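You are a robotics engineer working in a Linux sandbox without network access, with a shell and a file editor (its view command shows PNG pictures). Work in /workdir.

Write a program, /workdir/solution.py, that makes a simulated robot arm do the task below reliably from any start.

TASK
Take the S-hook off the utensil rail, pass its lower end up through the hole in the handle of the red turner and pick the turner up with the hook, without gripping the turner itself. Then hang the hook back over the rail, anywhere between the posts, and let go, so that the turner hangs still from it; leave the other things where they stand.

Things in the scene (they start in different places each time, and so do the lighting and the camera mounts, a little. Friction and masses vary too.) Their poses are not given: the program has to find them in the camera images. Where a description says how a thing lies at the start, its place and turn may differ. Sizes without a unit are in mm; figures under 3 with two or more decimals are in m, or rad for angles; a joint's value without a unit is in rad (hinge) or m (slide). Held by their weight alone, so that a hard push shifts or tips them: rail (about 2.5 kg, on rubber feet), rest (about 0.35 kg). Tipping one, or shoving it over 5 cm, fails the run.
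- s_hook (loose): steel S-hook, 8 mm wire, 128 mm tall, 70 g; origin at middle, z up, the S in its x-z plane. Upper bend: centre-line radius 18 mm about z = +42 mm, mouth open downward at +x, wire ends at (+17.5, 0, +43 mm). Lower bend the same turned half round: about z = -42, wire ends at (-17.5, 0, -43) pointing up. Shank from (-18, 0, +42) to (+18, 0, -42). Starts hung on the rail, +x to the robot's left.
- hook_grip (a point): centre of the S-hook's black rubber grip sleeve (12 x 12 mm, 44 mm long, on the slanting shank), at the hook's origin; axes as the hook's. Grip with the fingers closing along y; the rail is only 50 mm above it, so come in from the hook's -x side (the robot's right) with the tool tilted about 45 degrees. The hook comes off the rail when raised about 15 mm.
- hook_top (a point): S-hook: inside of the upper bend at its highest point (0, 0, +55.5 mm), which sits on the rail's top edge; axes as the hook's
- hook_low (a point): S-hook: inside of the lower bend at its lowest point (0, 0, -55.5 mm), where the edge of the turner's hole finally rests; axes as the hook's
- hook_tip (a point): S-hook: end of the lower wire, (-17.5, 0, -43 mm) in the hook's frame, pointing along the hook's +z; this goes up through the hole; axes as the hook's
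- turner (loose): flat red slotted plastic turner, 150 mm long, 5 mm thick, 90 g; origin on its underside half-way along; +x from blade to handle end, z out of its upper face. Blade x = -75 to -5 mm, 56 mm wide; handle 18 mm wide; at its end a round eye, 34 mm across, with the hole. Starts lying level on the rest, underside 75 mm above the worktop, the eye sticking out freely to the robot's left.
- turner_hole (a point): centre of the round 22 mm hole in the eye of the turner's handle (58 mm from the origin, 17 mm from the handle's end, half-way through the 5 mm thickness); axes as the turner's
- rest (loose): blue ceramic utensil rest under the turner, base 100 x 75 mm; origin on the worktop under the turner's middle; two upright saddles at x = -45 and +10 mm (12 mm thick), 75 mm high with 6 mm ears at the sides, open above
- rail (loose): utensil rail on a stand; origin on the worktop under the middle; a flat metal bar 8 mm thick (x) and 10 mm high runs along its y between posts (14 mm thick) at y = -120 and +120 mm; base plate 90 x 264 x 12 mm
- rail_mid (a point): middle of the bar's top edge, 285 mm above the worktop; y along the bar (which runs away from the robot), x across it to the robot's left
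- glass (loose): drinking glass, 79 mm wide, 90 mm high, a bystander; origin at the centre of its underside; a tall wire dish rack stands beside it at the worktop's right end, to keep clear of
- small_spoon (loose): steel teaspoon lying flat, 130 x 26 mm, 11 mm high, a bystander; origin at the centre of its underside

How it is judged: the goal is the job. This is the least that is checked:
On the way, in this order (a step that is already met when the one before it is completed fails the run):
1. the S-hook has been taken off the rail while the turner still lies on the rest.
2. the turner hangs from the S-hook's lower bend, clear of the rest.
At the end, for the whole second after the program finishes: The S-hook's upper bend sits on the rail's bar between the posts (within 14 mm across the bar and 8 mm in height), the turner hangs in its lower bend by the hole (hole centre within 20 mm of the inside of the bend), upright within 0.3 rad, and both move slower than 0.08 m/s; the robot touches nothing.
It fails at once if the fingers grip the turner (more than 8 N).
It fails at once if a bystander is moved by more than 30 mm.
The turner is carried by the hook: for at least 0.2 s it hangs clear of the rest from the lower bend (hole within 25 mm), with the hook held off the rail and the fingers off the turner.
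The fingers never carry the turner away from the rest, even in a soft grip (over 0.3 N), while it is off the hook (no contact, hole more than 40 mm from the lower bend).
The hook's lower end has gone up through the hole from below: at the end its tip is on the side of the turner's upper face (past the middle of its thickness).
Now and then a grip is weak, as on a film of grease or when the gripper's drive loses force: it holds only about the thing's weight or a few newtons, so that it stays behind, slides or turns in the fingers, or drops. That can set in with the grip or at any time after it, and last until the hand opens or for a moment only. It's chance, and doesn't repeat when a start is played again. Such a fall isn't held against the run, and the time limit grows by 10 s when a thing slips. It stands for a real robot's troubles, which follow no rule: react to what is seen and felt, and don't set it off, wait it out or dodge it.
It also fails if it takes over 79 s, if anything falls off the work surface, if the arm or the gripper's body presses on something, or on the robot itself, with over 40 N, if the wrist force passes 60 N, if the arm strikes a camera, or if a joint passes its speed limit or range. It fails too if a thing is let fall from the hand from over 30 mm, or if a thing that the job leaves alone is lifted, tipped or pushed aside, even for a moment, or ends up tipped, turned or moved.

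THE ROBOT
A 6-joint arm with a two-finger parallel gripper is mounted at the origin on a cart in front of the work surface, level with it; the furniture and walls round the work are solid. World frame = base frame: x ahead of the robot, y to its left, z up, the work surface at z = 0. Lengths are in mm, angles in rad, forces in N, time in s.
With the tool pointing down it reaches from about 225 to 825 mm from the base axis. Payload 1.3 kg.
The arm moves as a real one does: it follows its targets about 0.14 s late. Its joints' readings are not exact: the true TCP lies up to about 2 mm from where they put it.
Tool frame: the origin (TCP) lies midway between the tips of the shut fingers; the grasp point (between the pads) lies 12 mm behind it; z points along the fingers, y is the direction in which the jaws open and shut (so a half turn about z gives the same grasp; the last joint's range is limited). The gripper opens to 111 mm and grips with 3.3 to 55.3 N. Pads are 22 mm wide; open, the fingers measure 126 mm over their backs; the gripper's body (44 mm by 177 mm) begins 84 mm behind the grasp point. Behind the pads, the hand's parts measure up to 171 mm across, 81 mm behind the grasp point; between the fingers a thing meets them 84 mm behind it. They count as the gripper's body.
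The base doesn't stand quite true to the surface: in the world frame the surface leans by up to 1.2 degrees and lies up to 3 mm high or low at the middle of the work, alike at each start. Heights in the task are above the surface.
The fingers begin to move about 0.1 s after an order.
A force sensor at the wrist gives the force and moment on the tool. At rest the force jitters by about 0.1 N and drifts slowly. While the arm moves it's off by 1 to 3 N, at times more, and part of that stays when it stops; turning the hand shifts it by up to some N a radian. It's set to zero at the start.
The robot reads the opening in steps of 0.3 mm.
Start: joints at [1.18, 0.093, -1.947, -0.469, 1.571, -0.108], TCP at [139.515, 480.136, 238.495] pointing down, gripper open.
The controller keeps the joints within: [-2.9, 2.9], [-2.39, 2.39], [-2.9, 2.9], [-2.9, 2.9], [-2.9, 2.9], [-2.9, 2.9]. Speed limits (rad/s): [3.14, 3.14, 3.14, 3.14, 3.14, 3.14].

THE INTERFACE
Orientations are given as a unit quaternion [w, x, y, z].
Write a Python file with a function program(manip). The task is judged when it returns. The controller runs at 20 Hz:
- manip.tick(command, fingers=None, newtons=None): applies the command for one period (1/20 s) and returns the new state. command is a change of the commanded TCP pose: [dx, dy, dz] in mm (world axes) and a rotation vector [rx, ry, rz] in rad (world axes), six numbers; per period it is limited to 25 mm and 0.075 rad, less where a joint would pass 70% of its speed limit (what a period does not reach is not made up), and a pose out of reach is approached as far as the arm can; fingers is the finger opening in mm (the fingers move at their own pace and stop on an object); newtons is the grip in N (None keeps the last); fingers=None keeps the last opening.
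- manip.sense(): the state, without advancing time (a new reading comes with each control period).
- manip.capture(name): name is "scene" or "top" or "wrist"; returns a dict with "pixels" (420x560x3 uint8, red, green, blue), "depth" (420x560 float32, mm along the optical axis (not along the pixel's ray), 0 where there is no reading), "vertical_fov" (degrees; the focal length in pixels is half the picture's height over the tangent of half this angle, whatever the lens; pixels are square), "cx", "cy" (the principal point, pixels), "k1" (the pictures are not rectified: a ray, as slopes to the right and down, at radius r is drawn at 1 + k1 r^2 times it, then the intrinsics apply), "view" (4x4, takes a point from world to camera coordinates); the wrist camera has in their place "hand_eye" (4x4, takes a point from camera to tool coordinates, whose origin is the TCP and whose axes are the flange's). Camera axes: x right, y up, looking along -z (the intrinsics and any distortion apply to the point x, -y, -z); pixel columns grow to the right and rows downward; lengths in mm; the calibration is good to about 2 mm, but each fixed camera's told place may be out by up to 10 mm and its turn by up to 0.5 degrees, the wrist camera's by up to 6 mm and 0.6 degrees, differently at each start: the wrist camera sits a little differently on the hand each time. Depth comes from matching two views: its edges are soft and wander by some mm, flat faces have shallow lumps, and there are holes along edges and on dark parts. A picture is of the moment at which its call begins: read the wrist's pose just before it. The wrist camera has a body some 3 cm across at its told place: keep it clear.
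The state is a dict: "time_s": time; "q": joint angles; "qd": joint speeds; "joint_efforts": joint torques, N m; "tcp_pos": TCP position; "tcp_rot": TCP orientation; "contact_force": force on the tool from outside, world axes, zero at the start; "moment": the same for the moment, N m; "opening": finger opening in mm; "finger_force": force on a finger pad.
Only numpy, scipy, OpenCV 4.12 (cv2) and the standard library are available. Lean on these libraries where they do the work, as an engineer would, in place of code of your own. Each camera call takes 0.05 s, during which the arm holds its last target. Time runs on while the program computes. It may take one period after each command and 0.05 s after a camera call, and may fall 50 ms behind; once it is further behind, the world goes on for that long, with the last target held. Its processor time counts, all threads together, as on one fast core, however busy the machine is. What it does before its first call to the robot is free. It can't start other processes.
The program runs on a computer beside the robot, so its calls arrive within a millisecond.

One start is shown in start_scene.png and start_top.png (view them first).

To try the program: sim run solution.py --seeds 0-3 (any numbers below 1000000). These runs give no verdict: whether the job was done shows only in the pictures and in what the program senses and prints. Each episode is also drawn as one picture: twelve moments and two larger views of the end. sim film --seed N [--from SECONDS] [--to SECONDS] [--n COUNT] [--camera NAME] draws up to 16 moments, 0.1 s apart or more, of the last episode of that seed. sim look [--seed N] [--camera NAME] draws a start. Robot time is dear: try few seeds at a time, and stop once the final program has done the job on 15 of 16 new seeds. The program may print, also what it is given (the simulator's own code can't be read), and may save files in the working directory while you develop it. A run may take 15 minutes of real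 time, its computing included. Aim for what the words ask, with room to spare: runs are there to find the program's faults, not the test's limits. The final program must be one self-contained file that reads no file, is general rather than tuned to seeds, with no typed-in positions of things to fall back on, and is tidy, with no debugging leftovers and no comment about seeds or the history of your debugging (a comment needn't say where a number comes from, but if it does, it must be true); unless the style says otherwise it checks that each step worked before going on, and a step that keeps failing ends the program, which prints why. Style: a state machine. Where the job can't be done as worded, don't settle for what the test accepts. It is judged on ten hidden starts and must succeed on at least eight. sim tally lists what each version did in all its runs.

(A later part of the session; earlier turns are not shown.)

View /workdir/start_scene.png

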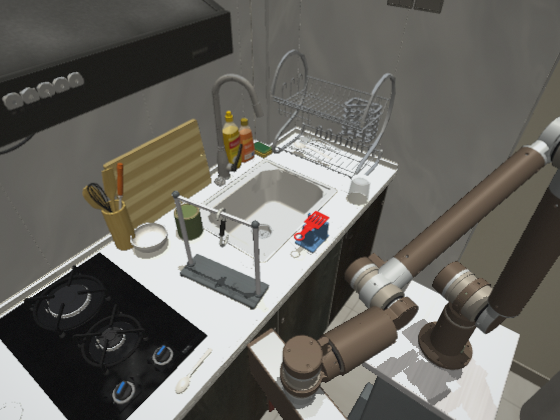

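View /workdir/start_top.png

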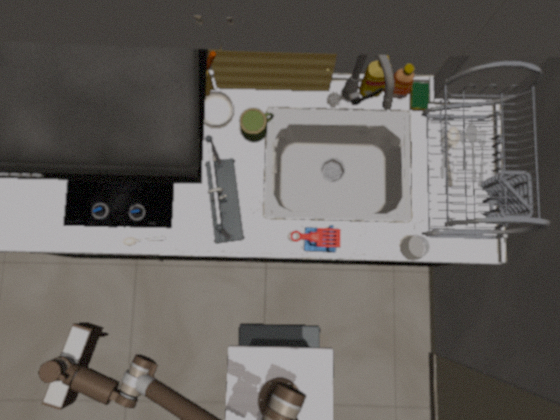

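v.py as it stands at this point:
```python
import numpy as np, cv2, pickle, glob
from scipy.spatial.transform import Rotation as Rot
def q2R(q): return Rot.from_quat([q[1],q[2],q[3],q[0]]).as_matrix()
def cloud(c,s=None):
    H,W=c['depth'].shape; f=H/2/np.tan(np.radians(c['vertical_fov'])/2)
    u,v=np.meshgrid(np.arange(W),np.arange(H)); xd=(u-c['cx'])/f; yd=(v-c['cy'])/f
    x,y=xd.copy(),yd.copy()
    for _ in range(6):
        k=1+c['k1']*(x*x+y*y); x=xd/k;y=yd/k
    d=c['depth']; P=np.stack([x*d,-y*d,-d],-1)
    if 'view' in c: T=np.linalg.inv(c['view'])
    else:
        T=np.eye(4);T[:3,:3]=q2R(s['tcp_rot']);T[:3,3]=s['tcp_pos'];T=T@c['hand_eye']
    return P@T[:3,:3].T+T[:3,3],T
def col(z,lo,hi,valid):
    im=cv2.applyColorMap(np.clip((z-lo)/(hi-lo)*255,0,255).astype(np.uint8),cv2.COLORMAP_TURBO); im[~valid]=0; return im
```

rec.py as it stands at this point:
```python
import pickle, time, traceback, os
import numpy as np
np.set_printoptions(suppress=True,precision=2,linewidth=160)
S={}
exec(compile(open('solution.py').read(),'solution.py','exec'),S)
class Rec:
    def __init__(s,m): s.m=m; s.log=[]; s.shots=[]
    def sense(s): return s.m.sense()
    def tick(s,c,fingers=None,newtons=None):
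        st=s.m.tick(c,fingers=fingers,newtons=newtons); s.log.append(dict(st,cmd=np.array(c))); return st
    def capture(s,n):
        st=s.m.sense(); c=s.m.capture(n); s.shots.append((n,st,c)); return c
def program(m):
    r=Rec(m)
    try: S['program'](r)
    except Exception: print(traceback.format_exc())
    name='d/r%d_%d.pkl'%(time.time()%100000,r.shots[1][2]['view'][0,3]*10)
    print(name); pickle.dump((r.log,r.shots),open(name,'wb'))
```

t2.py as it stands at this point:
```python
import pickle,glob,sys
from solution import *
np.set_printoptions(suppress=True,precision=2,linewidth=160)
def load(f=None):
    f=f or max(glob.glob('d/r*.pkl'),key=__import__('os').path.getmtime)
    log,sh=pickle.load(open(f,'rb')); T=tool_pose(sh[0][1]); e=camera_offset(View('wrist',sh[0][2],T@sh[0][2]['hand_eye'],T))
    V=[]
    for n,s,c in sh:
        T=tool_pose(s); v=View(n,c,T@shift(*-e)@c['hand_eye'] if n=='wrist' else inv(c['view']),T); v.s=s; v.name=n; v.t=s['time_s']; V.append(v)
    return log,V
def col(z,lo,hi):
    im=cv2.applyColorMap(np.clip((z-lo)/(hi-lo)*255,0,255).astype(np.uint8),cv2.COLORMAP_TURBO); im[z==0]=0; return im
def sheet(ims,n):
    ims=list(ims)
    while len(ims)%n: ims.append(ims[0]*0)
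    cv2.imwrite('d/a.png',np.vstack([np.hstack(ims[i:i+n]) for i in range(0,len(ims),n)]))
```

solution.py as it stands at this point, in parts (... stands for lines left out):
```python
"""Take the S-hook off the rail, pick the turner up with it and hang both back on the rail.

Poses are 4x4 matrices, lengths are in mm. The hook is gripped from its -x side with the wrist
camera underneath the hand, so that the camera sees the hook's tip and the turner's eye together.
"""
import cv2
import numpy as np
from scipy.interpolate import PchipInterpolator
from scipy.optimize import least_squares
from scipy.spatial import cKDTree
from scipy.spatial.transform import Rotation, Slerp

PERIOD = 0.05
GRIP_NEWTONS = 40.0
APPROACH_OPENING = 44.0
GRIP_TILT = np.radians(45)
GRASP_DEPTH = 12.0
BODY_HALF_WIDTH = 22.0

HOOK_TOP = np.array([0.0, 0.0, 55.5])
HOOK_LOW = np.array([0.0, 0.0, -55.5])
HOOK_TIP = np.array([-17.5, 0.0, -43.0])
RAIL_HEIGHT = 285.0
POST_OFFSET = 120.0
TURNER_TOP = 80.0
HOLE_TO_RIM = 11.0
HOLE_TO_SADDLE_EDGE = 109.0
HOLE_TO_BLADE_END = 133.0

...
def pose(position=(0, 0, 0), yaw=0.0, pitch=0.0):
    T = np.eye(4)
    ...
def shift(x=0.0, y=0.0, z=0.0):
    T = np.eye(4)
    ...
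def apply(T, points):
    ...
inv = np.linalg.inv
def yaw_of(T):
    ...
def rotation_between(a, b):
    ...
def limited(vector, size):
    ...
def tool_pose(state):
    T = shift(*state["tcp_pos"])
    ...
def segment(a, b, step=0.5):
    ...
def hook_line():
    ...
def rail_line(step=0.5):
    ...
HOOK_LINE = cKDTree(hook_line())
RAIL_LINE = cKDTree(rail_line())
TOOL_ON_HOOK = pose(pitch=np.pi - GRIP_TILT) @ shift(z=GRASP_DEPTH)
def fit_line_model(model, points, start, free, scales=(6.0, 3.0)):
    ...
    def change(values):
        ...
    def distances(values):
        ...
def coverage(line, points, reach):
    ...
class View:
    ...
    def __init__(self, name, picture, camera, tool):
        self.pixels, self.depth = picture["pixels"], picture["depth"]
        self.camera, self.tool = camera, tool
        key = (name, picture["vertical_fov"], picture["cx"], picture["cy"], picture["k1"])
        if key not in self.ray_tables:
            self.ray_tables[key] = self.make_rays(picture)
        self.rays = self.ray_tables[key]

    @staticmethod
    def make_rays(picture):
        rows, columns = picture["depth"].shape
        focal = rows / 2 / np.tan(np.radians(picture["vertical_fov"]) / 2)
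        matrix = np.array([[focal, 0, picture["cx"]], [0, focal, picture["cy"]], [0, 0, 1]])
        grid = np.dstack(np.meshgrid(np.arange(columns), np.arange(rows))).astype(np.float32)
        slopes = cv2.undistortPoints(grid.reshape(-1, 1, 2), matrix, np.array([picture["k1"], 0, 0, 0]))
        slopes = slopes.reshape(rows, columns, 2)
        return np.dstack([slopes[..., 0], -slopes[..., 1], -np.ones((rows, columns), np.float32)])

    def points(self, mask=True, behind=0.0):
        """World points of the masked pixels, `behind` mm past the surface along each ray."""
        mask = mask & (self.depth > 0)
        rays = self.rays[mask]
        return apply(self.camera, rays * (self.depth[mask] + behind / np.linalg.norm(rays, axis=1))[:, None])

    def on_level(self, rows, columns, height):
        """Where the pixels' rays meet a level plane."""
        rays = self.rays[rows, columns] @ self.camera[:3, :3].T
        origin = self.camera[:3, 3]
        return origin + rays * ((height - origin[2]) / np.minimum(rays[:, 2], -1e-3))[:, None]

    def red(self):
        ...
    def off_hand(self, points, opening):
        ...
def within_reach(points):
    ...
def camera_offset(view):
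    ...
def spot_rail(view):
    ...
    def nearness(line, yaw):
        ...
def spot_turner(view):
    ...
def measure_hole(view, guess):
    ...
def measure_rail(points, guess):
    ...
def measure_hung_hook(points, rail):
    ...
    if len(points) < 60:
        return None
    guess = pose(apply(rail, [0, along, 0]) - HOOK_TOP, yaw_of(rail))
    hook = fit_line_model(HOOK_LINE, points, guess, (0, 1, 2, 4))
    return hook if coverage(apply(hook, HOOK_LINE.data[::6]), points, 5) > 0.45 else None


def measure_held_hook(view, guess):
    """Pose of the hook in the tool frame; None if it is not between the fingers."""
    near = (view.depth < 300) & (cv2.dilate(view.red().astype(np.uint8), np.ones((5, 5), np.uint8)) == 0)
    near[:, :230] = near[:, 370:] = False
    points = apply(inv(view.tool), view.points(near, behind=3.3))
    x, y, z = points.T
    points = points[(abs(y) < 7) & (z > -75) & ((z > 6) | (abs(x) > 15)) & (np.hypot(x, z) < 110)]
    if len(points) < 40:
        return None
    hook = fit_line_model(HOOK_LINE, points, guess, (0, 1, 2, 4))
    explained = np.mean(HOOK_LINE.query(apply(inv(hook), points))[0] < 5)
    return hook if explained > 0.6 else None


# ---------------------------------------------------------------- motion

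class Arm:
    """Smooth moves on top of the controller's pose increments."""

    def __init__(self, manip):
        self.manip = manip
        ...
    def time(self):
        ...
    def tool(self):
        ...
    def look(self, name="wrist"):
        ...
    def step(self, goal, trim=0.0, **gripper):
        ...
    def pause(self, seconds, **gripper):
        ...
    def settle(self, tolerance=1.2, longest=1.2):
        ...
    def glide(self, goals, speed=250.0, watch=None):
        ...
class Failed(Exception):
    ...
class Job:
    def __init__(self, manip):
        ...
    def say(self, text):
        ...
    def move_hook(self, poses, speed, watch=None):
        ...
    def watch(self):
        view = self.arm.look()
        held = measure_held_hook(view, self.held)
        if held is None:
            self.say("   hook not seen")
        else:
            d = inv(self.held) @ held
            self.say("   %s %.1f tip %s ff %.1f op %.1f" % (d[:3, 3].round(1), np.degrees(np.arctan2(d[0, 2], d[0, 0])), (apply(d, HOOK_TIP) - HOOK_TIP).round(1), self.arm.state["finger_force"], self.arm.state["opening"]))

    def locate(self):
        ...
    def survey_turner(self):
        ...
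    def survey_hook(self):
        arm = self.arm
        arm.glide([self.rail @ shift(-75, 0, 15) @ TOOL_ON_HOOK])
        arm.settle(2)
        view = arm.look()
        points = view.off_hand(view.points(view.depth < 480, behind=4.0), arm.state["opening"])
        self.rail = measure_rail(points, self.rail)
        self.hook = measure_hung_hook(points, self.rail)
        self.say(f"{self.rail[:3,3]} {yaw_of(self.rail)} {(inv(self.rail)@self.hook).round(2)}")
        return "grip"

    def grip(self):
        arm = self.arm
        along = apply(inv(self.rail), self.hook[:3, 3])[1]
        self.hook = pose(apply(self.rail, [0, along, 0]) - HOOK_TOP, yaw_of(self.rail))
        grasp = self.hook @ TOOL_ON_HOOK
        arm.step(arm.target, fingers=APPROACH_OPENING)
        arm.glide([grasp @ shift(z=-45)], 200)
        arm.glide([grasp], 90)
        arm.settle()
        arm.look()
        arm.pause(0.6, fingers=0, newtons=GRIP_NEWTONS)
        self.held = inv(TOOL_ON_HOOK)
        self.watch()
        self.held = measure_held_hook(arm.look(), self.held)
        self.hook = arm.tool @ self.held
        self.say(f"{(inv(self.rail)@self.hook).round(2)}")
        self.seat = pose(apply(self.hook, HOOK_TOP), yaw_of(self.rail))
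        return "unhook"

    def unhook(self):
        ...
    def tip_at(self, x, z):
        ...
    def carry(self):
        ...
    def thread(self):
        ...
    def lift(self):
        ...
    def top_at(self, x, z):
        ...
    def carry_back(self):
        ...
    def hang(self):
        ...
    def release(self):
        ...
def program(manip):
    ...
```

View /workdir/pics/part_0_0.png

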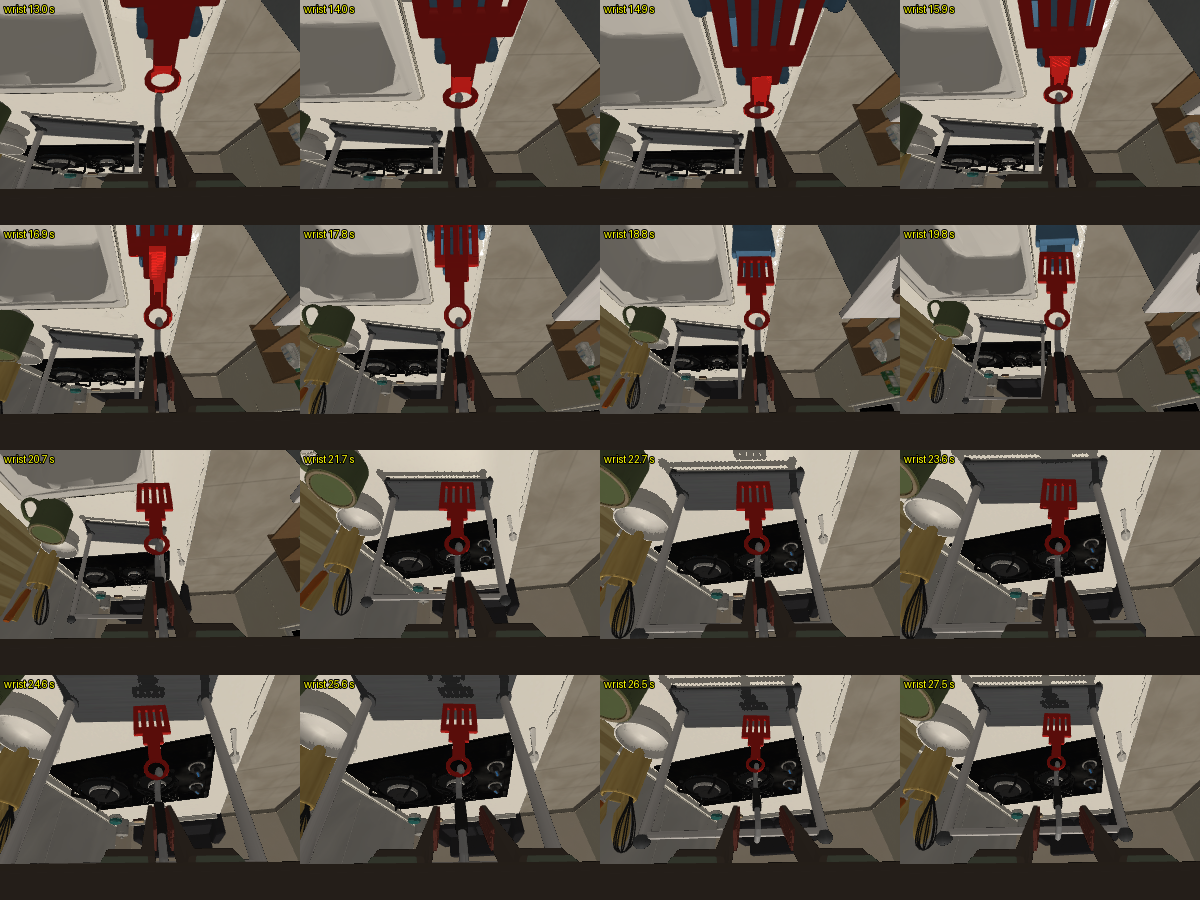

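```bash
cd /workdir; rm d/r*.pkl; python3 - <<'E'
s=open('rec.py').read()
s=s.replace("import numpy as np","import numpy as np, cv2")
s=s.replace("    print(name);","""    for n,st,c in r.shots:
        c['pixels']=cv2.imencode('.jpg',c['pixels'],[cv2.IMWRITE_JPEG_QUALITY,93,cv2.IMWRITE_JPEG_SAMPLING_FACTOR,cv2.IMWRITE_JPEG_SAMPLING_FACTOR_444])[1]
        d=c['depth']; d=np.where(d>700,np.round(d/2)*2,d) if n=='wrist' else d
        c['depth']=cv2.imencode('.png',np.clip(np.round(d*4),0,65535).astype(np.uint16))[1]
    print(name);""")
open('rec.py','w').write(s)
s=open('t2.py').read()
s=s.replace("log,sh=pickle.load(open(f,'rb')); T","""log,sh=pickle.load(open(f,'rb'))
    for n,s,c in sh: c['pixels']=cv2.imdecode(c['pixels'],1); c['depth']=cv2.imdecode(c['depth'],-1).astype(np.float32)/4
    T""")
open('t2.py','w').write(s)
s=open('solution.py').read()
s=s.replace('''            self.say("   %s %.1f tip''','''            if np.linalg.norm(apply(d, HOOK_TIP) - HOOK_TIP) > 2.5 or self.arm.state["finger_force"] < 38: self.say("   %s %.1f tip''')
s=s.replace("(inv(self.rail)@self.hook).round(2)","(inv(self.rail)@self.hook)[:3,3]")
open('solution.py','w').write(s)
E
sim run rec.py --seeds 1-6
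```

```text
seed 1: ran (30.87 s, 0.72 s of it while the program computed)
  peaks (forces smoothed over 0.04 s; joint_speed as a share of its limit): {'wrist_N': 2.61, 'joint_speed': 0.26}
  printed:
      0.0 s  locate
      0.2 s  [-1.87 -3.11  0.  ] [624. 240. 280.] 1.7802358370342162 [465.96 -49.95  80.  ] 1.5507774532892706
      4.6 s  survey_turner
      5.4 s  [476.92 -66.8   80.03] 1.5200285766819714
      5.4 s  survey_hook
      7.2 s  [606.   240.27 286.27] 1.7915419154597334 [  1.92 -31.97 -55.87]
      7.2 s  grip
      9.7 s  [  1.14 -31.3  -55.76]
      9.7 s  unhook
     11.3 s  carry
     14.1 s  [476.07 -67.75  79.59] 1.5193101422577309
     14.1 s  thread
     16.2 s  lift
     19.9 s  carry_back
     23.9 s  hang
     26.0 s  release
    d/r16566_4665.pkl
seed 2: ran (28.21 s, 0.66 s of it while the program computed)
  peaks (forces smoothed over 0.04 s; joint_speed as a share of its limit): {'wrist_N': 2.54, 'joint_speed': 0.33}
  printed:
      0.0 s  locate
      0.2 s  [-4.36  1.85  0.  ] [624. 168. 280.] 1.361356816555577 [480.15  27.63  80.  ] 1.6297893678933668
      4.5 s  survey_turner
      5.3 s  [470.06  24.88  77.46] 1.6364046126162606
      5.3 s  survey_hook
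      6.6 s  [617.21 170.83 285.23] 1.3635532078381951 [  2.2   11.24 -56.05]
      6.6 s  grip
      9.0 s  [  0.82  12.42 -55.3 ]
      9.0 s  unhook
     10.6 s  carry
     12.7 s  [470.09  23.88  77.26] 1.6379447148216277
     12.7 s  thread
     13.7 s     hook not seen
     14.0 s     hook not seen
     14.2 s     hook not seen
     14.4 s     hook not seen
     14.9 s  lift
     18.6 s  carry_back
     21.2 s  hang
     23.4 s  release
    d/r16583_4273.pkl
seed 3: ran (31.27 s, 0.72 s of it while the program computed)
  peaks (forces smoothed over 0.04 s; joint_speed as a share of its limit): {'wrist_N': 2.45, 'joint_speed': 0.25}
  printed:
      0.0 s  locate
      0.2 s  [0.59 1.07 0.  ] [636. 240. 280.] 1.5707963267948963 [479.04 -94.06  80.  ] 1.4967333765478097
      4.6 s  survey_turner
      5.4 s  [478.8  -87.99  80.57] 1.4987754786014642
      5.4 s  survey_hook
      7.4 s  [630.82 238.81 287.71] 1.6006394605244836 [  2.09 -26.82 -56.8 ]
      7.4 s  grip
      9.9 s  [  0.69 -25.78 -56.38]
      9.9 s  unhook
     11.5 s  carry
     14.2 s  [477.52 -89.2   80.26] 1.4977569228582586
     14.2 s  thread
     15.5 s     hook not seen
     16.4 s  lift
     20.1 s  carry_back
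     24.2 s  hang
     26.4 s  release
    d/r16566_4369.pkl
seed 4: ran (28.92 s, 0.68 s of it while the program computed)
  peaks (forces smoothed over 0.04 s; joint_speed as a share of its limit): {'wrist_N': 2.39, 'joint_speed': 0.29}
  printed:
      0.0 s  locate
      0.2 s  [1.66 1.13 0.  ] [612. 180. 280.] 1.361356816555577 [472.66  31.69  80.  ] 1.4806964423259654
      4.6 s  survey_turner
      5.5 s  [482.9   27.76  74.99] 1.4869140275316683
      5.5 s  survey_hook
      6.8 s  [613.2  181.94 282.91] 1.354993739766481 [  2.14   3.71 -56.68]
      6.8 s  grip
      9.6 s  [  5.15   4.28 -56.16]
      9.6 s  unhook
     11.2 s  carry
     13.2 s  [481.71  26.92  75.21] 1.4915097505273396
     13.2 s  thread
     13.9 s     hook not seen
     14.1 s     hook not seen
     14.5 s     hook not seen
     14.6 s     hook not seen
     14.8 s     hook not seen
     15.0 s     hook not seen
     15.3 s  lift
     19.0 s  carry_back
     20.4 s     [ 3.8 -0.4 -4.6] 2.7 tip [ 1.8 -0.4 -3.7] ff 40.0 op 11.6
     21.0 s     [ 2.5 -0.3 -2.9] 1.8 tip [ 1.2 -0.3 -2.3] ff 40.0 op 11.6
     21.2 s     [ 2.8 -0.1 -3.3] 2.0 tip [ 1.4 -0.1 -2.7] ff 40.0 op 11.6
     21.4 s     [ 2.1 -0.2 -3.1] 1.1 tip [ 1.3 -0.2 -2.8] ff 40.0 op 11.6
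     21.9 s     [ 4.   0.1 -4.9] 2.9 tip [ 1.8  0.1 -3.9] ff 40.0 op 11.6
     21.9 s  hang
     22.4 s     [ 3.4 -0.1 -4. ] 2.5 tip [ 1.6 -0.1 -3.2] ff 40.0 op 11.6
     22.6 s     [ 3.1 -0.3 -4.8] 1.6 tip [ 1.8 -0.3 -4.3] ff 40.0 op 11.6
     24.1 s  release
    d/r16569_4450.pkl
seed 5: ran (29.07 s, 0.68 s of it while the program computed)
  peaks (forces smoothed over 0.04 s; joint_speed as a share of its limit): {'wrist_N': 2.38, 'joint_speed': 0.27}
  printed:
      0.0 s  locate
      0.2 s  [4.24 2.44 0.  ] [576. 144. 280.] 1.4660765716752369 [472.65 -72.    80.  ] 1.5998243390465876
      4.5 s  survey_turner
      5.3 s  [473.81 -74.22  77.27] 1.6142190709271662
      5.3 s  survey_hook
      6.8 s  [570.91 155.4  283.84] 1.4557493624169422 [  1.92  34.49 -56.  ]
      6.8 s  grip
      9.4 s  [  4.05  34.61 -55.98]
      9.4 s  unhook
     11.0 s  carry
     13.1 s  [473.5  -75.06  77.17] 1.6118795119627374
     13.1 s  thread
     14.0 s     hook not seen
     14.3 s     hook not seen
     14.5 s     hook not seen
     14.7 s     hook not seen
     14.9 s     hook not seen
     15.2 s  lift
     18.9 s  carry_back
     22.0 s  hang
     24.2 s  release
    d/r16631_4662.pkl
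seed 6: ran (30.33 s, 0.73 s of it while the program computed)
  peaks (forces smoothed over 0.04 s; joint_speed as a share of its limit): {'wrist_N': 2.53, 'joint_speed': 0.25}
  printed:
      0.0 s  locate
      0.2 s  [0.09 2.75 0.  ] [612. 204. 280.] 1.5707963267948963 [ 461.43 -101.23   80.  ] 1.6814433600418834
      4.4 s  survey_turner
      5.2 s  [ 463.07 -101.31   82.16] 1.6705549745100952
      5.2 s  survey_hook
      7.1 s  [589.04 203.07 288.33] 1.502696511120805 [  2.09 -25.67 -55.5 ]
      7.1 s  grip
      9.5 s  [  0.99 -25.49 -55.79]
      9.5 s  unhook
     11.1 s  carry
     13.7 s  [ 462.   -102.39   81.65] 1.6706173565589035
     13.7 s  thread
     15.9 s  lift
     19.2 s     [ 0.4 -0.1 -2.6] 0.2 tip [ 0.2 -0.1 -2.5] ff 39.9 op 11.6
     19.6 s  carry_back
     23.3 s  hang
     23.5 s     [ 0.6 -0.4 -2.8] 0.2 tip [ 0.4 -0.4 -2.8] ff 39.9 op 11.6
     25.5 s  release
    d/r16636_4708.pkl
seed 1 drawn, picture: /workdir/pics/film_14_1.png
seed 2 drawn, picture: /workdir/pics/film_14_2.png
seed 3 drawn, picture: /workdir/pics/film_14_3.png
seed 4 drawn, picture: /workdir/pics/film_14_4.png
seed 5 drawn, picture: /workdir/pics/film_14_5.png
seed 6 drawn, picture: /workdir/pics/film_14_6.png
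6 run
```

```bash
cd /workdir; cat > t3.py <<'E'
from t2 import *
def plot(v,held):
    near=(v.depth<300); P=apply(inv(v.tool),v.points(near,behind=3.3)); C=v.pixels[near&(v.depth>0)][:,::-1]
    k=abs(P[:,1])<7; H=apply(TOOL_ON_HOOK,P[k]); im=np.full((600,400,3),255,np.uint8)
    f=lambda a:(int(220+a[0]*4),int(290-a[2]*4))
    for a,c in zip(H,C[k]): cv2.circle(im,f(a),1,c.tolist(),-1)
    if held is not None:
        for a in apply(TOOL_ON_HOOK@held,HOOK_LINE.data): cv2.circle(im,f(a),0,(0,200,0),-1)
    cv2.putText(im,'%.1f'%v.t,(5,20),0,.6,(0,0,0)); 
    return np.vstack([cv2.resize(v.pixels[130:370,210:370,::-1],None,fx=2.5,fy=2.5),im])
if __name__=='__main__':
  ims=[]
  for f,ts in(('d/r16569_4450.pkl',(9.6,12,14.6,17,21.9)),):
    log,V=load(f)
    for t in ts:
        v=min(V,key=lambda v:abs(v.t-t)); ims.append(plot(v,measure_held_hook(v,inv(TOOL_ON_HOOK))))
    for s in log:
        if 8<s['time_s']<11.2 or 23<s['time_s']<25.5: print(round(s['time_s'],2),s['tcp_pos'],s['contact_force'],s['moment'],round(s['opening'],1),round(s['finger_force'],1))
  sheet(ims,5)
E
python3 t3.py
```

View /workdir/d/a.png

```text
8.02 [610.39 177.05 233.44] [1.42 1.18 1.25] [-0.4   0.08 -0.06] 44.0 0.0
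8.07 [610.94 180.11 230.32] [ 1.74 -0.17 -0.14] [-0.4   0.06 -0.07] 44.0 0.0
8.12 [611.36 183.05 227.46] [ 2.09  0.57 -0.31] [-0.4   0.07 -0.07] 44.0 0.0
8.17 [611.66 185.68 224.98] [ 1.94 -0.23  0.48] [-0.42  0.07 -0.08] 44.0 0.0
8.22 [611.9  187.73 223.04] [2.03 0.89 0.41] [-0.39  0.07 -0.07] 44.0 0.0
8.27 [612.06 189.22 221.71] [2.1  1.27 0.71] [-0.4   0.07 -0.07] 44.0 0.0
8.32 [612.18 190.11 221.03] [2.16 1.49 0.38] [-0.4   0.08 -0.05] 44.0 0.0
8.37 [612.32 190.55 220.79] [1.73 1.18 0.5 ] [-0.4   0.08 -0.07] 44.0 0.0
8.42 [612.41 190.76 220.74] [1.63 0.97 0.47] [-0.38  0.06 -0.07] 44.0 0.0
8.47 [612.43 190.87 220.69] [1.71 1.18 0.58] [-0.4   0.07 -0.07] 44.0 0.0
8.52 [612.44 190.89 220.66] [1.7  1.03 0.49] [-0.4   0.07 -0.07] 44.0 0.0
8.57 [612.43 190.84 220.59] [1.75 0.94 0.36] [-0.4   0.09 -0.07] 44.0 0.0
8.62 [612.39 190.71 220.41] [2.05 0.7  0.49] [-0.4   0.06 -0.08] 44.0 0.0
8.67 [612.33 190.5  220.13] [2.26 0.86 0.55] [-0.42  0.09 -0.06] 44.0 0.0
8.72 [612.28 190.26 219.85] [1.89 0.86 0.42] [-0.42  0.07 -0.06] 44.0 0.0
8.77 [612.1  190.41 219.6 ] [2.14 0.92 0.34] [-0.42  0.06 -0.06] 44.0 0.0
8.82 [611.96 190.52 219.39] [1.97 0.72 0.44] [-0.4   0.06 -0.06] 44.0 0.0
8.92 [611.72 190.78 219.05] [2.05 0.88 0.49] [-0.41  0.06 -0.06] 44.0 0.0
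8.97 [611.64 190.95 219.02] [2.42 0.65 0.61] [-0.41  0.07 -0.07] 44.0 0.0
9.02 [611.6  191.06 219.06] [2.08 0.56 0.52] [-0.4   0.06 -0.05] 40.7 0.0
9.07 [611.57 191.17 219.09] [2.   0.63 0.67] [-0.42  0.07 -0.07] 34.2 0.0
9.12 [611.55 191.24 219.1 ] [2.06 0.34 0.81] [-0.42  0.06 -0.06] 26.7 0.0
9.17 [611.54 191.27 219.1 ] [1.91 0.6  0.91] [-0.41  0.06 -0.07] 19.0 0.0
9.22 [611.53 191.31 219.12] [4.45 1.41 0.04] [-0.38 -0.1  -0.23] 11.6 40.3
9.27 [611.54 191.32 219.1 ] [2.35 0.48 0.77] [-0.4   0.05 -0.08] 11.6 40.0
9.32 [611.52 191.3  219.1 ] [1.94 0.72 0.52] [-0.41  0.08 -0.06] 11.6 40.0
9.37 [611.51 191.34 219.11] [2.01 0.63 0.71] [-0.41  0.06 -0.06] 11.6 40.0
9.42 [611.52 191.33 219.12] [1.94 0.77 0.53] [-0.42  0.06 -0.05] 11.6 40.0
9.47 [611.51 191.34 219.11] [1.96 0.65 0.61] [-0.42  0.09 -0.07] 11.6 40.0
9.62 [611.51 191.36 219.13] [1.96 0.48 0.74] [-0.41  0.07 -0.07] 11.6 40.0
9.67 [611.53 191.4  219.19] [2.09 0.54 0.63] [-0.46  0.07 -0.06] 11.6 40.0
9.77 [611.54 192.31 219.29] [1.74 0.14 0.56] [-0.49  0.07 -0.06] 11.6 40.0
9.82 [611.73 193.91 220.15] [ 2.36 -0.31  0.3 ] [-0.49  0.07 -0.09] 11.6 40.0
9.87 [611.59 196.55 220.93] [ 1.02 -0.17  0.97] [-0.43  0.09 -0.05] 11.6 40.0
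9.97 [611.77 199.21 222.01] [ 1.74 -0.46  0.2 ] [-0.52  0.09 -0.07] 11.6 40.0
10.02 [611.66 200.24 223.21] [ 1.6   0.37 -0.09] [-0.48  0.1  -0.05] 11.6 40.0
10.07 [611.27 200.15 224.13] [ 1.35  0.38 -1.25] [-0.57  0.12 -0.06] 11.6 40.0
10.17 [612.09 198.18 227.41] [2.1  0.31 0.98] [-0.51  0.06 -0.09] 11.6 40.0
10.22 [611.05 196.64 227.03] [ 2.14  1.95 -0.75] [-0.61  0.12 -0.07] 11.6 40.0
10.27 [610.45 194.9  229.58] [ 2.41  1.38 -1.38] [-0.57  0.1  -0.08] 11.6 40.0
10.37 [609.57 190.52 235.66] [ 1.99  0.97 -0.48] [-0.51  0.08 -0.08] 11.6 40.0
10.42 [608.58 187.85 236.53] [ 1.28  1.42 -1.34] [-0.58  0.1  -0.07] 11.6 40.0
10.47 [608.03 184.87 238.77] [ 2.05  0.43 -0.46] [-0.52  0.1  -0.07] 11.6 40.0
10.57 [607.68 177.25 242.23] [ 2.44  0.45 -0.16] [-0.52  0.08 -0.09] 11.6 40.0
10.62 [607.3  172.97 242.66] [ 1.44  1.04 -0.52] [-0.56  0.12 -0.06] 11.6 40.0
10.67 [606.91 168.33 243.54] [1.44 0.38 0.54] [-0.52  0.1  -0.07] 11.6 40.0
10.77 [606.12 158.52 243.71] [ 2.26 -0.34 -0.69] [-0.54  0.1  -0.08] 11.6 40.0
10.82 [605.58 153.56 243.19] [ 1.78  0.18 -1.14] [-0.55  0.11 -0.09] 11.6 40.0
10.87 [604.74 150.03 242.86] [ 1.56  0.17 -0.09] [-0.59  0.12 -0.08] 11.6 40.0
10.97 [603.19 146.34 243.03] [2.66 0.67 0.47] [-0.56  0.11 -0.09] 11.6 40.0
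11.02 [602.44 144.96 242.88] [2.07 1.24 0.44] [-0.54  0.09 -0.06] 11.6 40.0
11.07 [601.83 143.44 242.74] [1.89 1.45 0.56] [-0.56  0.12 -0.07] 11.6 40.0
11.17 [601.11 141.5  242.72] [1.83 0.53 0.22] [-0.54  0.11 -0.07] 11.6 40.0
23.07 [610.78 190.76 241.77] [ 1.74  0.51 -1.48] [-0.68  0.13 -0.09] 11.6 40.0
23.12 [611.25 193.38 241.39] [ 1.04  0.63 -0.76] [-0.6   0.11 -0.06] 11.6 40.0
23.17 [611.71 195.33 239.38] [ 1.96  1.36 -0.86] [-0.66  0.12 -0.07] 11.6 40.0
23.27 [612.83 197.8  235.64] [ 1.96  1.04 -0.89] [-0.69  0.14 -0.03] 11.6 40.0
23.32 [613.96 198.52 235.18] [ 2.16  0.72 -0.42] [-0.61  0.12 -0.06] 11.6 40.0
23.37 [614.75 198.79 233.44] [ 2.19  0.8  -0.99] [-0.66  0.12 -0.07] 11.6 40.0
23.47 [614.54 199.07 228.52] [ 1.7   0.82 -1.41] [-0.71  0.14 -0.06] 11.6 40.0
23.52 [614.61 199.18 227.23] [ 1.95  0.77 -0.74] [-0.66  0.12 -0.07] 11.6 40.0
23.57 [614.65 199.07 225.76] [ 2.27  0.52 -1.61] [-0.67  0.12 -0.08] 11.6 40.0
23.67 [614.5  198.33 223.06] [ 1.34  0.39 -1.23] [-0.71  0.13 -0.06] 11.6 40.0
23.72 [614.68 197.77 222.65] [ 1.9   0.54 -0.79] [-0.67  0.13 -0.06] 11.6 40.0
23.77 [614.87 197.09 222.36] [ 2.    0.67 -0.84] [-0.67  0.13 -0.06] 11.6 40.0
23.82 [615.03 196.32 222.04] [ 2.26  0.24 -0.67] [-0.67  0.13 -0.07] 11.6 40.0
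23.87 [614.92 196.46 221.78] [ 2.12  0.31 -0.77] [-0.7   0.12 -0.08] 11.6 40.0
23.92 [614.53 197.48 221.76] [ 2.12  0.24 -1.29] [-0.66  0.15 -0.05] 11.6 40.0
23.97 [614.3  198.09 221.71] [ 1.68  0.61 -1.15] [-0.66  0.13 -0.04] 11.6 40.0
24.02 [614.16 198.44 221.68] [ 1.89  0.86 -0.8 ] [-0.67  0.13 -0.06] 11.6 40.0
24.07 [614.03 198.88 221.75] [ 2.26  0.45 -0.38] [-0.66  0.13 -0.07] 11.6 40.0
24.17 [613.85 199.67 221.96] [ 1.92  0.3  -0.45] [-0.63  0.11 -0.06] 11.6 40.0
24.22 [613.81 199.85 222.  ] [ 1.75  0.02 -0.29] [-0.62  0.12 -0.07] 11.6 40.0
24.27 [613.81 200.46 222.67] [1.91 0.61 0.38] [-0.44  0.08 -0.06] 14.8 0.0
24.32 [613.71 200.97 222.95] [2.07 1.05 0.99] [-0.41  0.08 -0.05] 21.4 0.0
24.37 [613.51 201.   222.44] [1.62 0.97 0.16] [-0.45  0.1  -0.05] 28.8 0.0
24.42 [613.63 201.06 222.76] [1.88 0.95 0.49] [-0.42  0.08 -0.07] 36.5 0.0
24.47 [613.63 201.17 222.89] [2.23 0.87 0.63] [-0.42  0.07 -0.06] 41.3 0.0
24.52 [613.5  201.05 222.36] [ 1.65  0.99 -0.18] [-0.47  0.09 -0.06] 43.1 0.0
24.57 [613.61 201.01 222.57] [1.94 1.22 0.4 ] [-0.45  0.08 -0.05] 43.7 0.0
24.62 [613.63 201.07 222.69] [1.79 0.9  0.54] [-0.44  0.07 -0.05] 44.0 0.0
24.67 [613.51 200.95 222.26] [1.98 1.07 0.27] [-0.45  0.08 -0.07] 44.0 0.0
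24.72 [613.37 200.89 222.08] [2.08 0.82 0.81] [-0.45  0.09 -0.08] 44.0 0.0
24.77 [613.3  200.98 222.05] [2.22 0.79 0.68] [-0.44  0.09 -0.06] 44.0 0.0
24.82 [613.32 200.92 222.03] [2.05 0.66 0.63] [-0.46  0.09 -0.07] 44.0 0.0
24.87 [613.16 200.94 221.85] [1.92 0.56 1.1 ] [-0.42  0.07 -0.07] 44.0 0.0
24.92 [612.44 201.   220.68] [1.69 0.67 0.47] [-0.43  0.07 -0.06] 44.0 0.0
24.97 [611.15 200.35 218.96] [ 1.41  0.19 -1.14] [-0.49  0.11 -0.05] 44.0 0.0
25.02 [610.01 199.17 220.22] [ 1.9  -0.87 -0.38] [-0.48  0.09 -0.06] 44.0 0.0
25.07 [608.92 197.46 223.96] [ 2.86  0.12 -0.34] [-0.43  0.07 -0.05] 44.0 0.0
25.12 [607.47 194.86 227.5 ] [2.19 1.78 0.44] [-0.38  0.07 -0.05] 44.0 0.0
25.17 [606.34 189.78 230.26] [1.34 1.02 0.47] [-0.45  0.07 -0.08] 44.0 0.0
25.22 [605.13 184.22 233.45] [2.99 2.19 1.4 ] [-0.45  0.07 -0.05] 44.0 0.0
25.27 [603.74 178.58 236.69] [ 2.75  2.14 -0.51] [-0.43  0.07 -0.06] 44.0 0.0
25.32 [602.57 172.83 239.88] [ 1.73  0.88 -0.56] [-0.48  0.08 -0.06] 44.0 0.0
25.37 [601.88 167.08 243.61] [2.53 0.74 0.32] [-0.44  0.09 -0.03] 44.0 0.0
25.42 [601.53 161.29 247.42] [ 2.31  1.61 -0.5 ] [-0.44  0.08 -0.06] 44.0 0.0
25.47 [601.05 156.71 250.52] [ 1.36 -0.68 -0.69] [-0.5   0.08 -0.09] 44.0 0.0
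```

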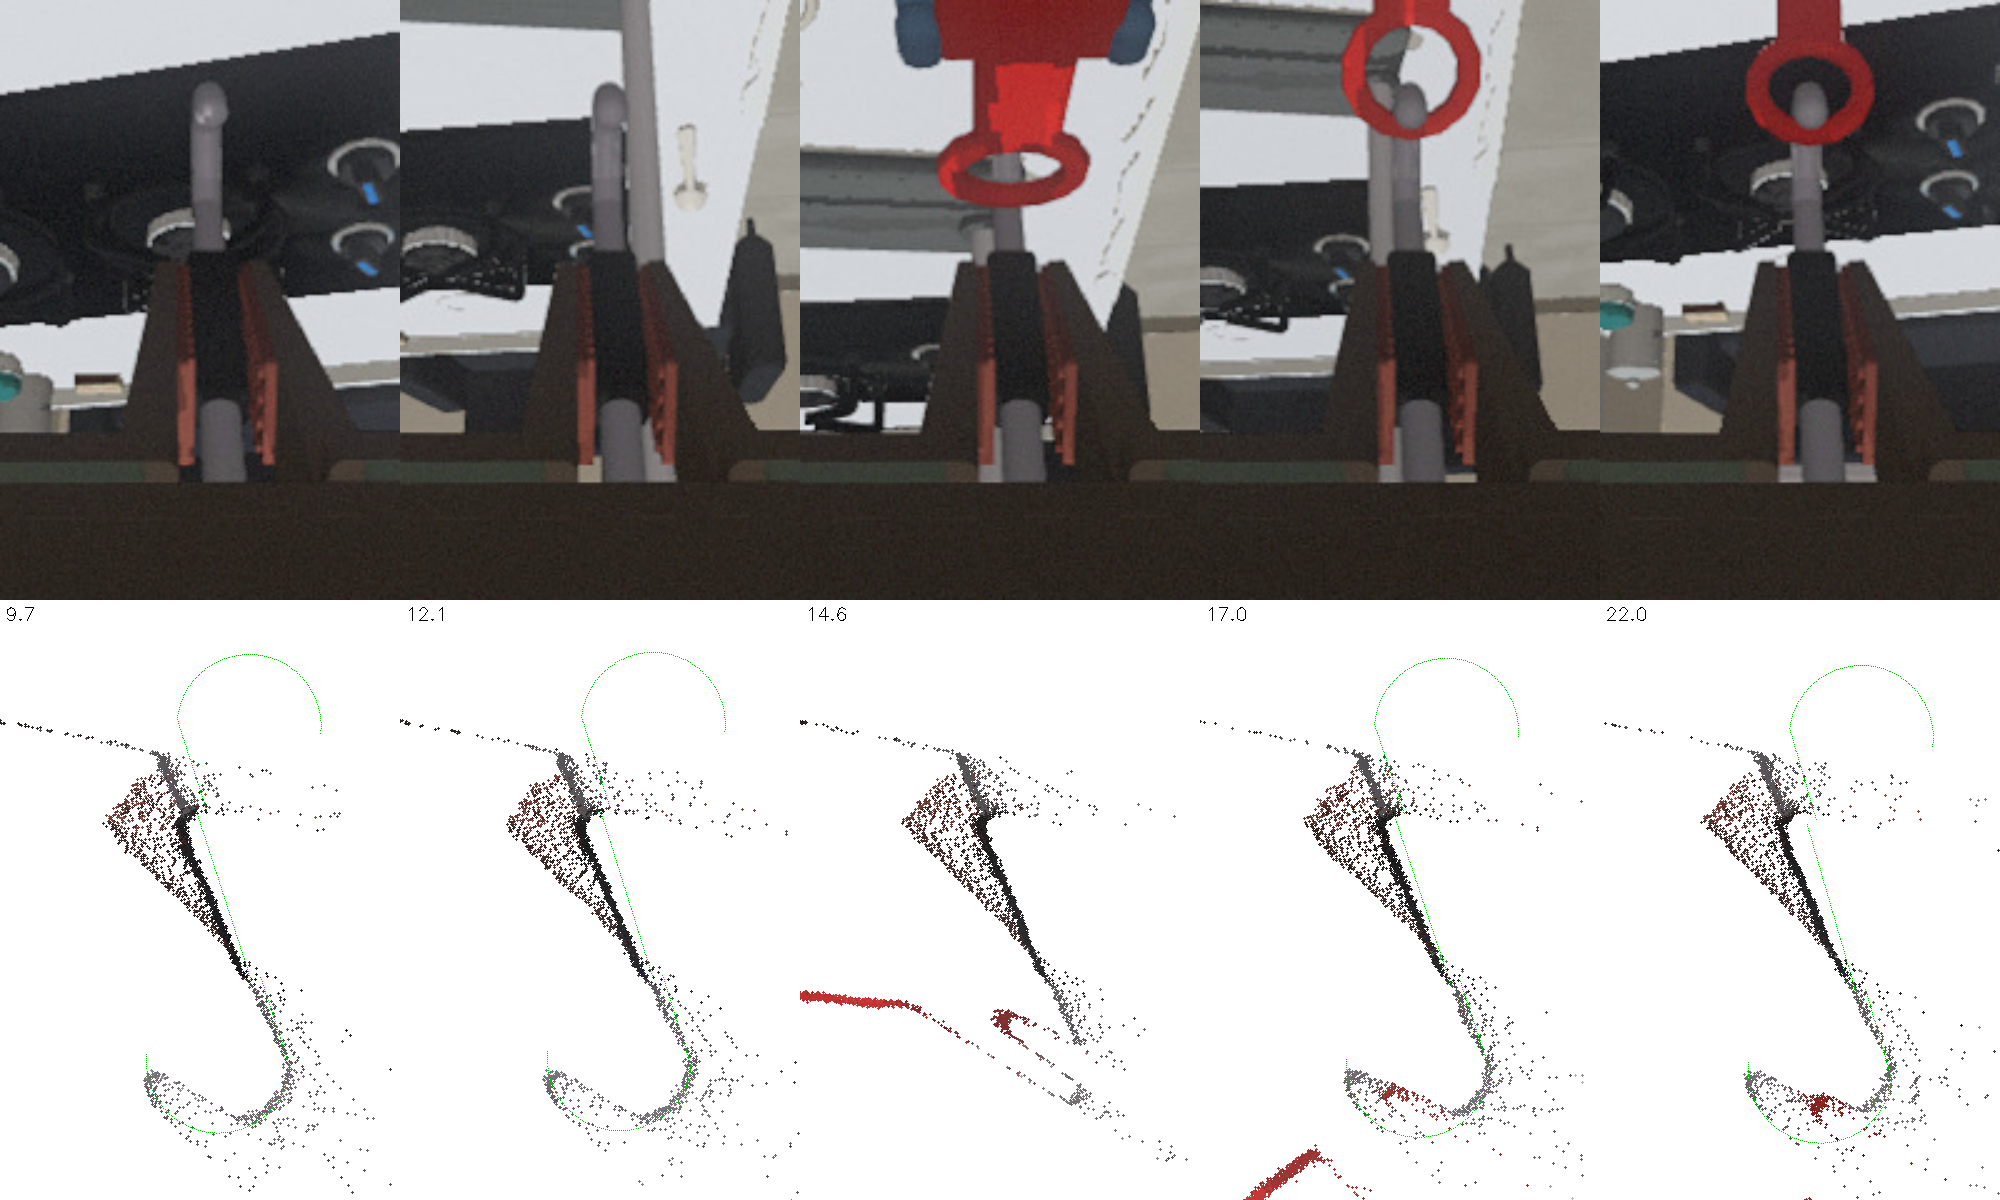

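```bash
cd /workdir; python3 - <<'E'
s=open('solution.py').read()
a=s.index('def measure_held_hook'); b=s.index('# ---------------------------------------------------------------- motion')
s=s[:a]+'''def measure_held_hook(view):
    """Pose of the hook in the tool frame, from its black sleeve; None if that is not between the jaws."""
    brightness = cv2.blur(view.pixels.max(axis=2), (3, 3))
    dark = (brightness < SLEEVE_BRIGHTNESS) & (view.depth > 80) & (view.depth < 260)
    dark[:, :240] = dark[:, 360:] = False
    x, y, z = apply(inv(view.tool), view.points(dark)).T
    face = np.column_stack([x, z])[(abs(y) < 2.5) & (z > -65) & (np.hypot(x, z) < 100)]
    if len(face) < 80:
        return None
    for reach in (40.0, 3.0, 1.5):
        dx, dz, x0, z0 = cv2.fitLine(face.astype(np.float32), cv2.DIST_HUBER, 0, 0.01, 0.01).ravel()
        face = face[abs((face - [x0, z0]) @ [dz, -dx]) < reach]
        if len(face) < 60:
            return None
    x0, z0 = np.median(face, axis=0) - np.array([dz, -dx]) * ((np.median(face, axis=0) - [x0, z0]) @ [dz, -dx])
    down = np.array([dx, 0, dz]) * np.sign(dx + dz)
    # The sleeve's ends are where the picture turns bright along its face.
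    steps = np.arange(-50, 50, 0.25)
    line = np.array([x0, 0, z0]) + steps[:, None] * down
    bright = view.sample(brightness, apply(view.tool, line)) > SLEEVE_BRIGHTNESS
    lower, upper = steps[bright & (steps > 0)], steps[bright & (steps < 0)]
    if len(lower) == 0 or lower[0] - (upper[-1] if len(upper) else steps[0]) < SLEEVE_LENGTH - 8:
        return None
    inward = np.array([-down[2], 0, down[0]])
    centre = np.array([x0, 0, z0]) + down * (lower[0] - SLEEVE_LENGTH / 2) + inward * SLEEVE_WIDTH / 2
    return pose(centre, pitch=np.arctan2(down[0], down[2]) - np.arctan2(18, -42))


'''+s[b:]
s=s.replace('''RAIL_HEIGHT = 285''','''SLEEVE_LENGTH = 44.0
SLEEVE_WIDTH = 12.0
SLEEVE_BRIGHTNESS = 42
RAIL_HEIGHT = 285''')
s=s.replace('''        if key not in self.ray_tables:
            self.ray_tables[key] = self.make_rays(picture)
        self.rays = self.ray_tables[key]

    @staticmethod
    def make_rays(picture):
        rows, columns = picture["depth"].shape
        focal = rows / 2 / np.tan(np.radians(picture["vertical_fov"]) / 2)
        matrix = np.array([[focal, 0, picture["cx"]], [0, focal, picture["cy"]], [0, 0, 1]])
        grid = np.dstack(np.meshgrid(np.arange(columns), np.arange(rows))).astype(np.float32)
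        slopes = cv2.undistortPoints(grid.reshape(-1, 1, 2), matrix, np.array([picture["k1"], 0, 0, 0]))
        slopes = slopes.reshape(rows, columns, 2)
''','''        focal = len(self.depth) / 2 / np.tan(np.radians(picture["vertical_fov"]) / 2)
        self.matrix = np.array([[focal, 0, picture["cx"]], [0, focal, picture["cy"]], [0, 0, 1]])
        self.distortion = np.array([picture["k1"], 0, 0, 0])
        if key not in self.ray_tables:
            self.ray_tables[key] = self.make_rays()
        self.rays = self.ray_tables[key]

    def make_rays(self):
        rows, columns = self.depth.shape
        grid = np.dstack(np.meshgrid(np.arange(columns), np.arange(rows))).astype(np.float32)
        slopes = cv2.undistortPoints(grid.reshape(-1, 1, 2), self.matrix, self.distortion)
        slopes = slopes.reshape(rows, columns, 2)
''')
s=s.replace('''    def on_level(self''','''    def sample(self, image, points):
        """The image's values where the world points are drawn."""
        ahead = apply(inv(self.camera), points) * [1, -1, -1]
        drawn = cv2.projectPoints(ahead, np.zeros(3), np.zeros(3), self.matrix, self.distortion)[0]
        return cv2.remap(image, drawn.astype(np.float32), None, cv2.INTER_LINEAR).ravel()

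    def on_level(self''')
open('solution.py','w').write(s)
E
cat > t4.py <<'E'
from t2 import *
import time
for f in sorted(glob.glob('d/r*.pkl')):
    log,V=load(f); R=[];n=0; t=time.time(); B=[]
    for v in V:
        if v.name=='wrist' and v.s['opening']<13:
            h=measure_held_hook(v); n+=1
            if h is not None:
                d=TOOL_ON_HOOK@h; R.append([d[0,3],d[2,3],np.degrees(np.arctan2(d[0,2],d[0,0]))])
                br=cv2.blur(v.pixels.max(axis=2),(3,3))
                B.append(v.sample(br,apply(v.tool@h,[[-9.5,0,6],[-1.5,0,-11],[7,0,-26],[-15,0,26]])))
    R=np.array(R);B=np.array(B); print(f,n,len(R),R.mean(0),R.std(0),np.ptp(R,axis=0),B.min(0),B.max(0),round((time.time()-t)/n,4))
E
python3 t4.py
```

```text
d/r16566_4369.pkl 83 83 [-0.12  1.94  0.76] [0.13 0.21 0.35] [0.55 0.95 1.66] [14 15 72 72] [26 28 87 89] 0.0144
d/r16566_4665.pkl 82 35 [-0.24  3.87 -0.08] [0.8  1.85 0.43] [3.07 6.57 1.66] [20 30 41 75] [34 38 87 94] 0.0102
d/r16569_4450.pkl 72 56 [-1.15  3.88  0.2 ] [0.68 1.6  0.41] [2.62 5.99 1.84] [26 28 40 80] [36 41 86 90] 0.0125
d/r16583_4273.pkl 71 71 [-0.16  1.69  0.48] [0.1  0.15 0.33] [0.45 0.64 1.81] [12 14 80 80] [23 23 96 98] 0.0146
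d/r16631_4662.pkl 74 74 [0.79 1.79 0.58] [0.13 0.18 0.38] [0.74 1.12 2.36] [11 12 72 72] [19 18 76 75] 0.0151
d/r16636_4708.pkl 80 80 [ 0.3   1.7  -0.43] [0.16 0.25 0.39] [0.72 1.1  1.92] [11 11 74 74] [ 23  24  97 101] 0.0141
```

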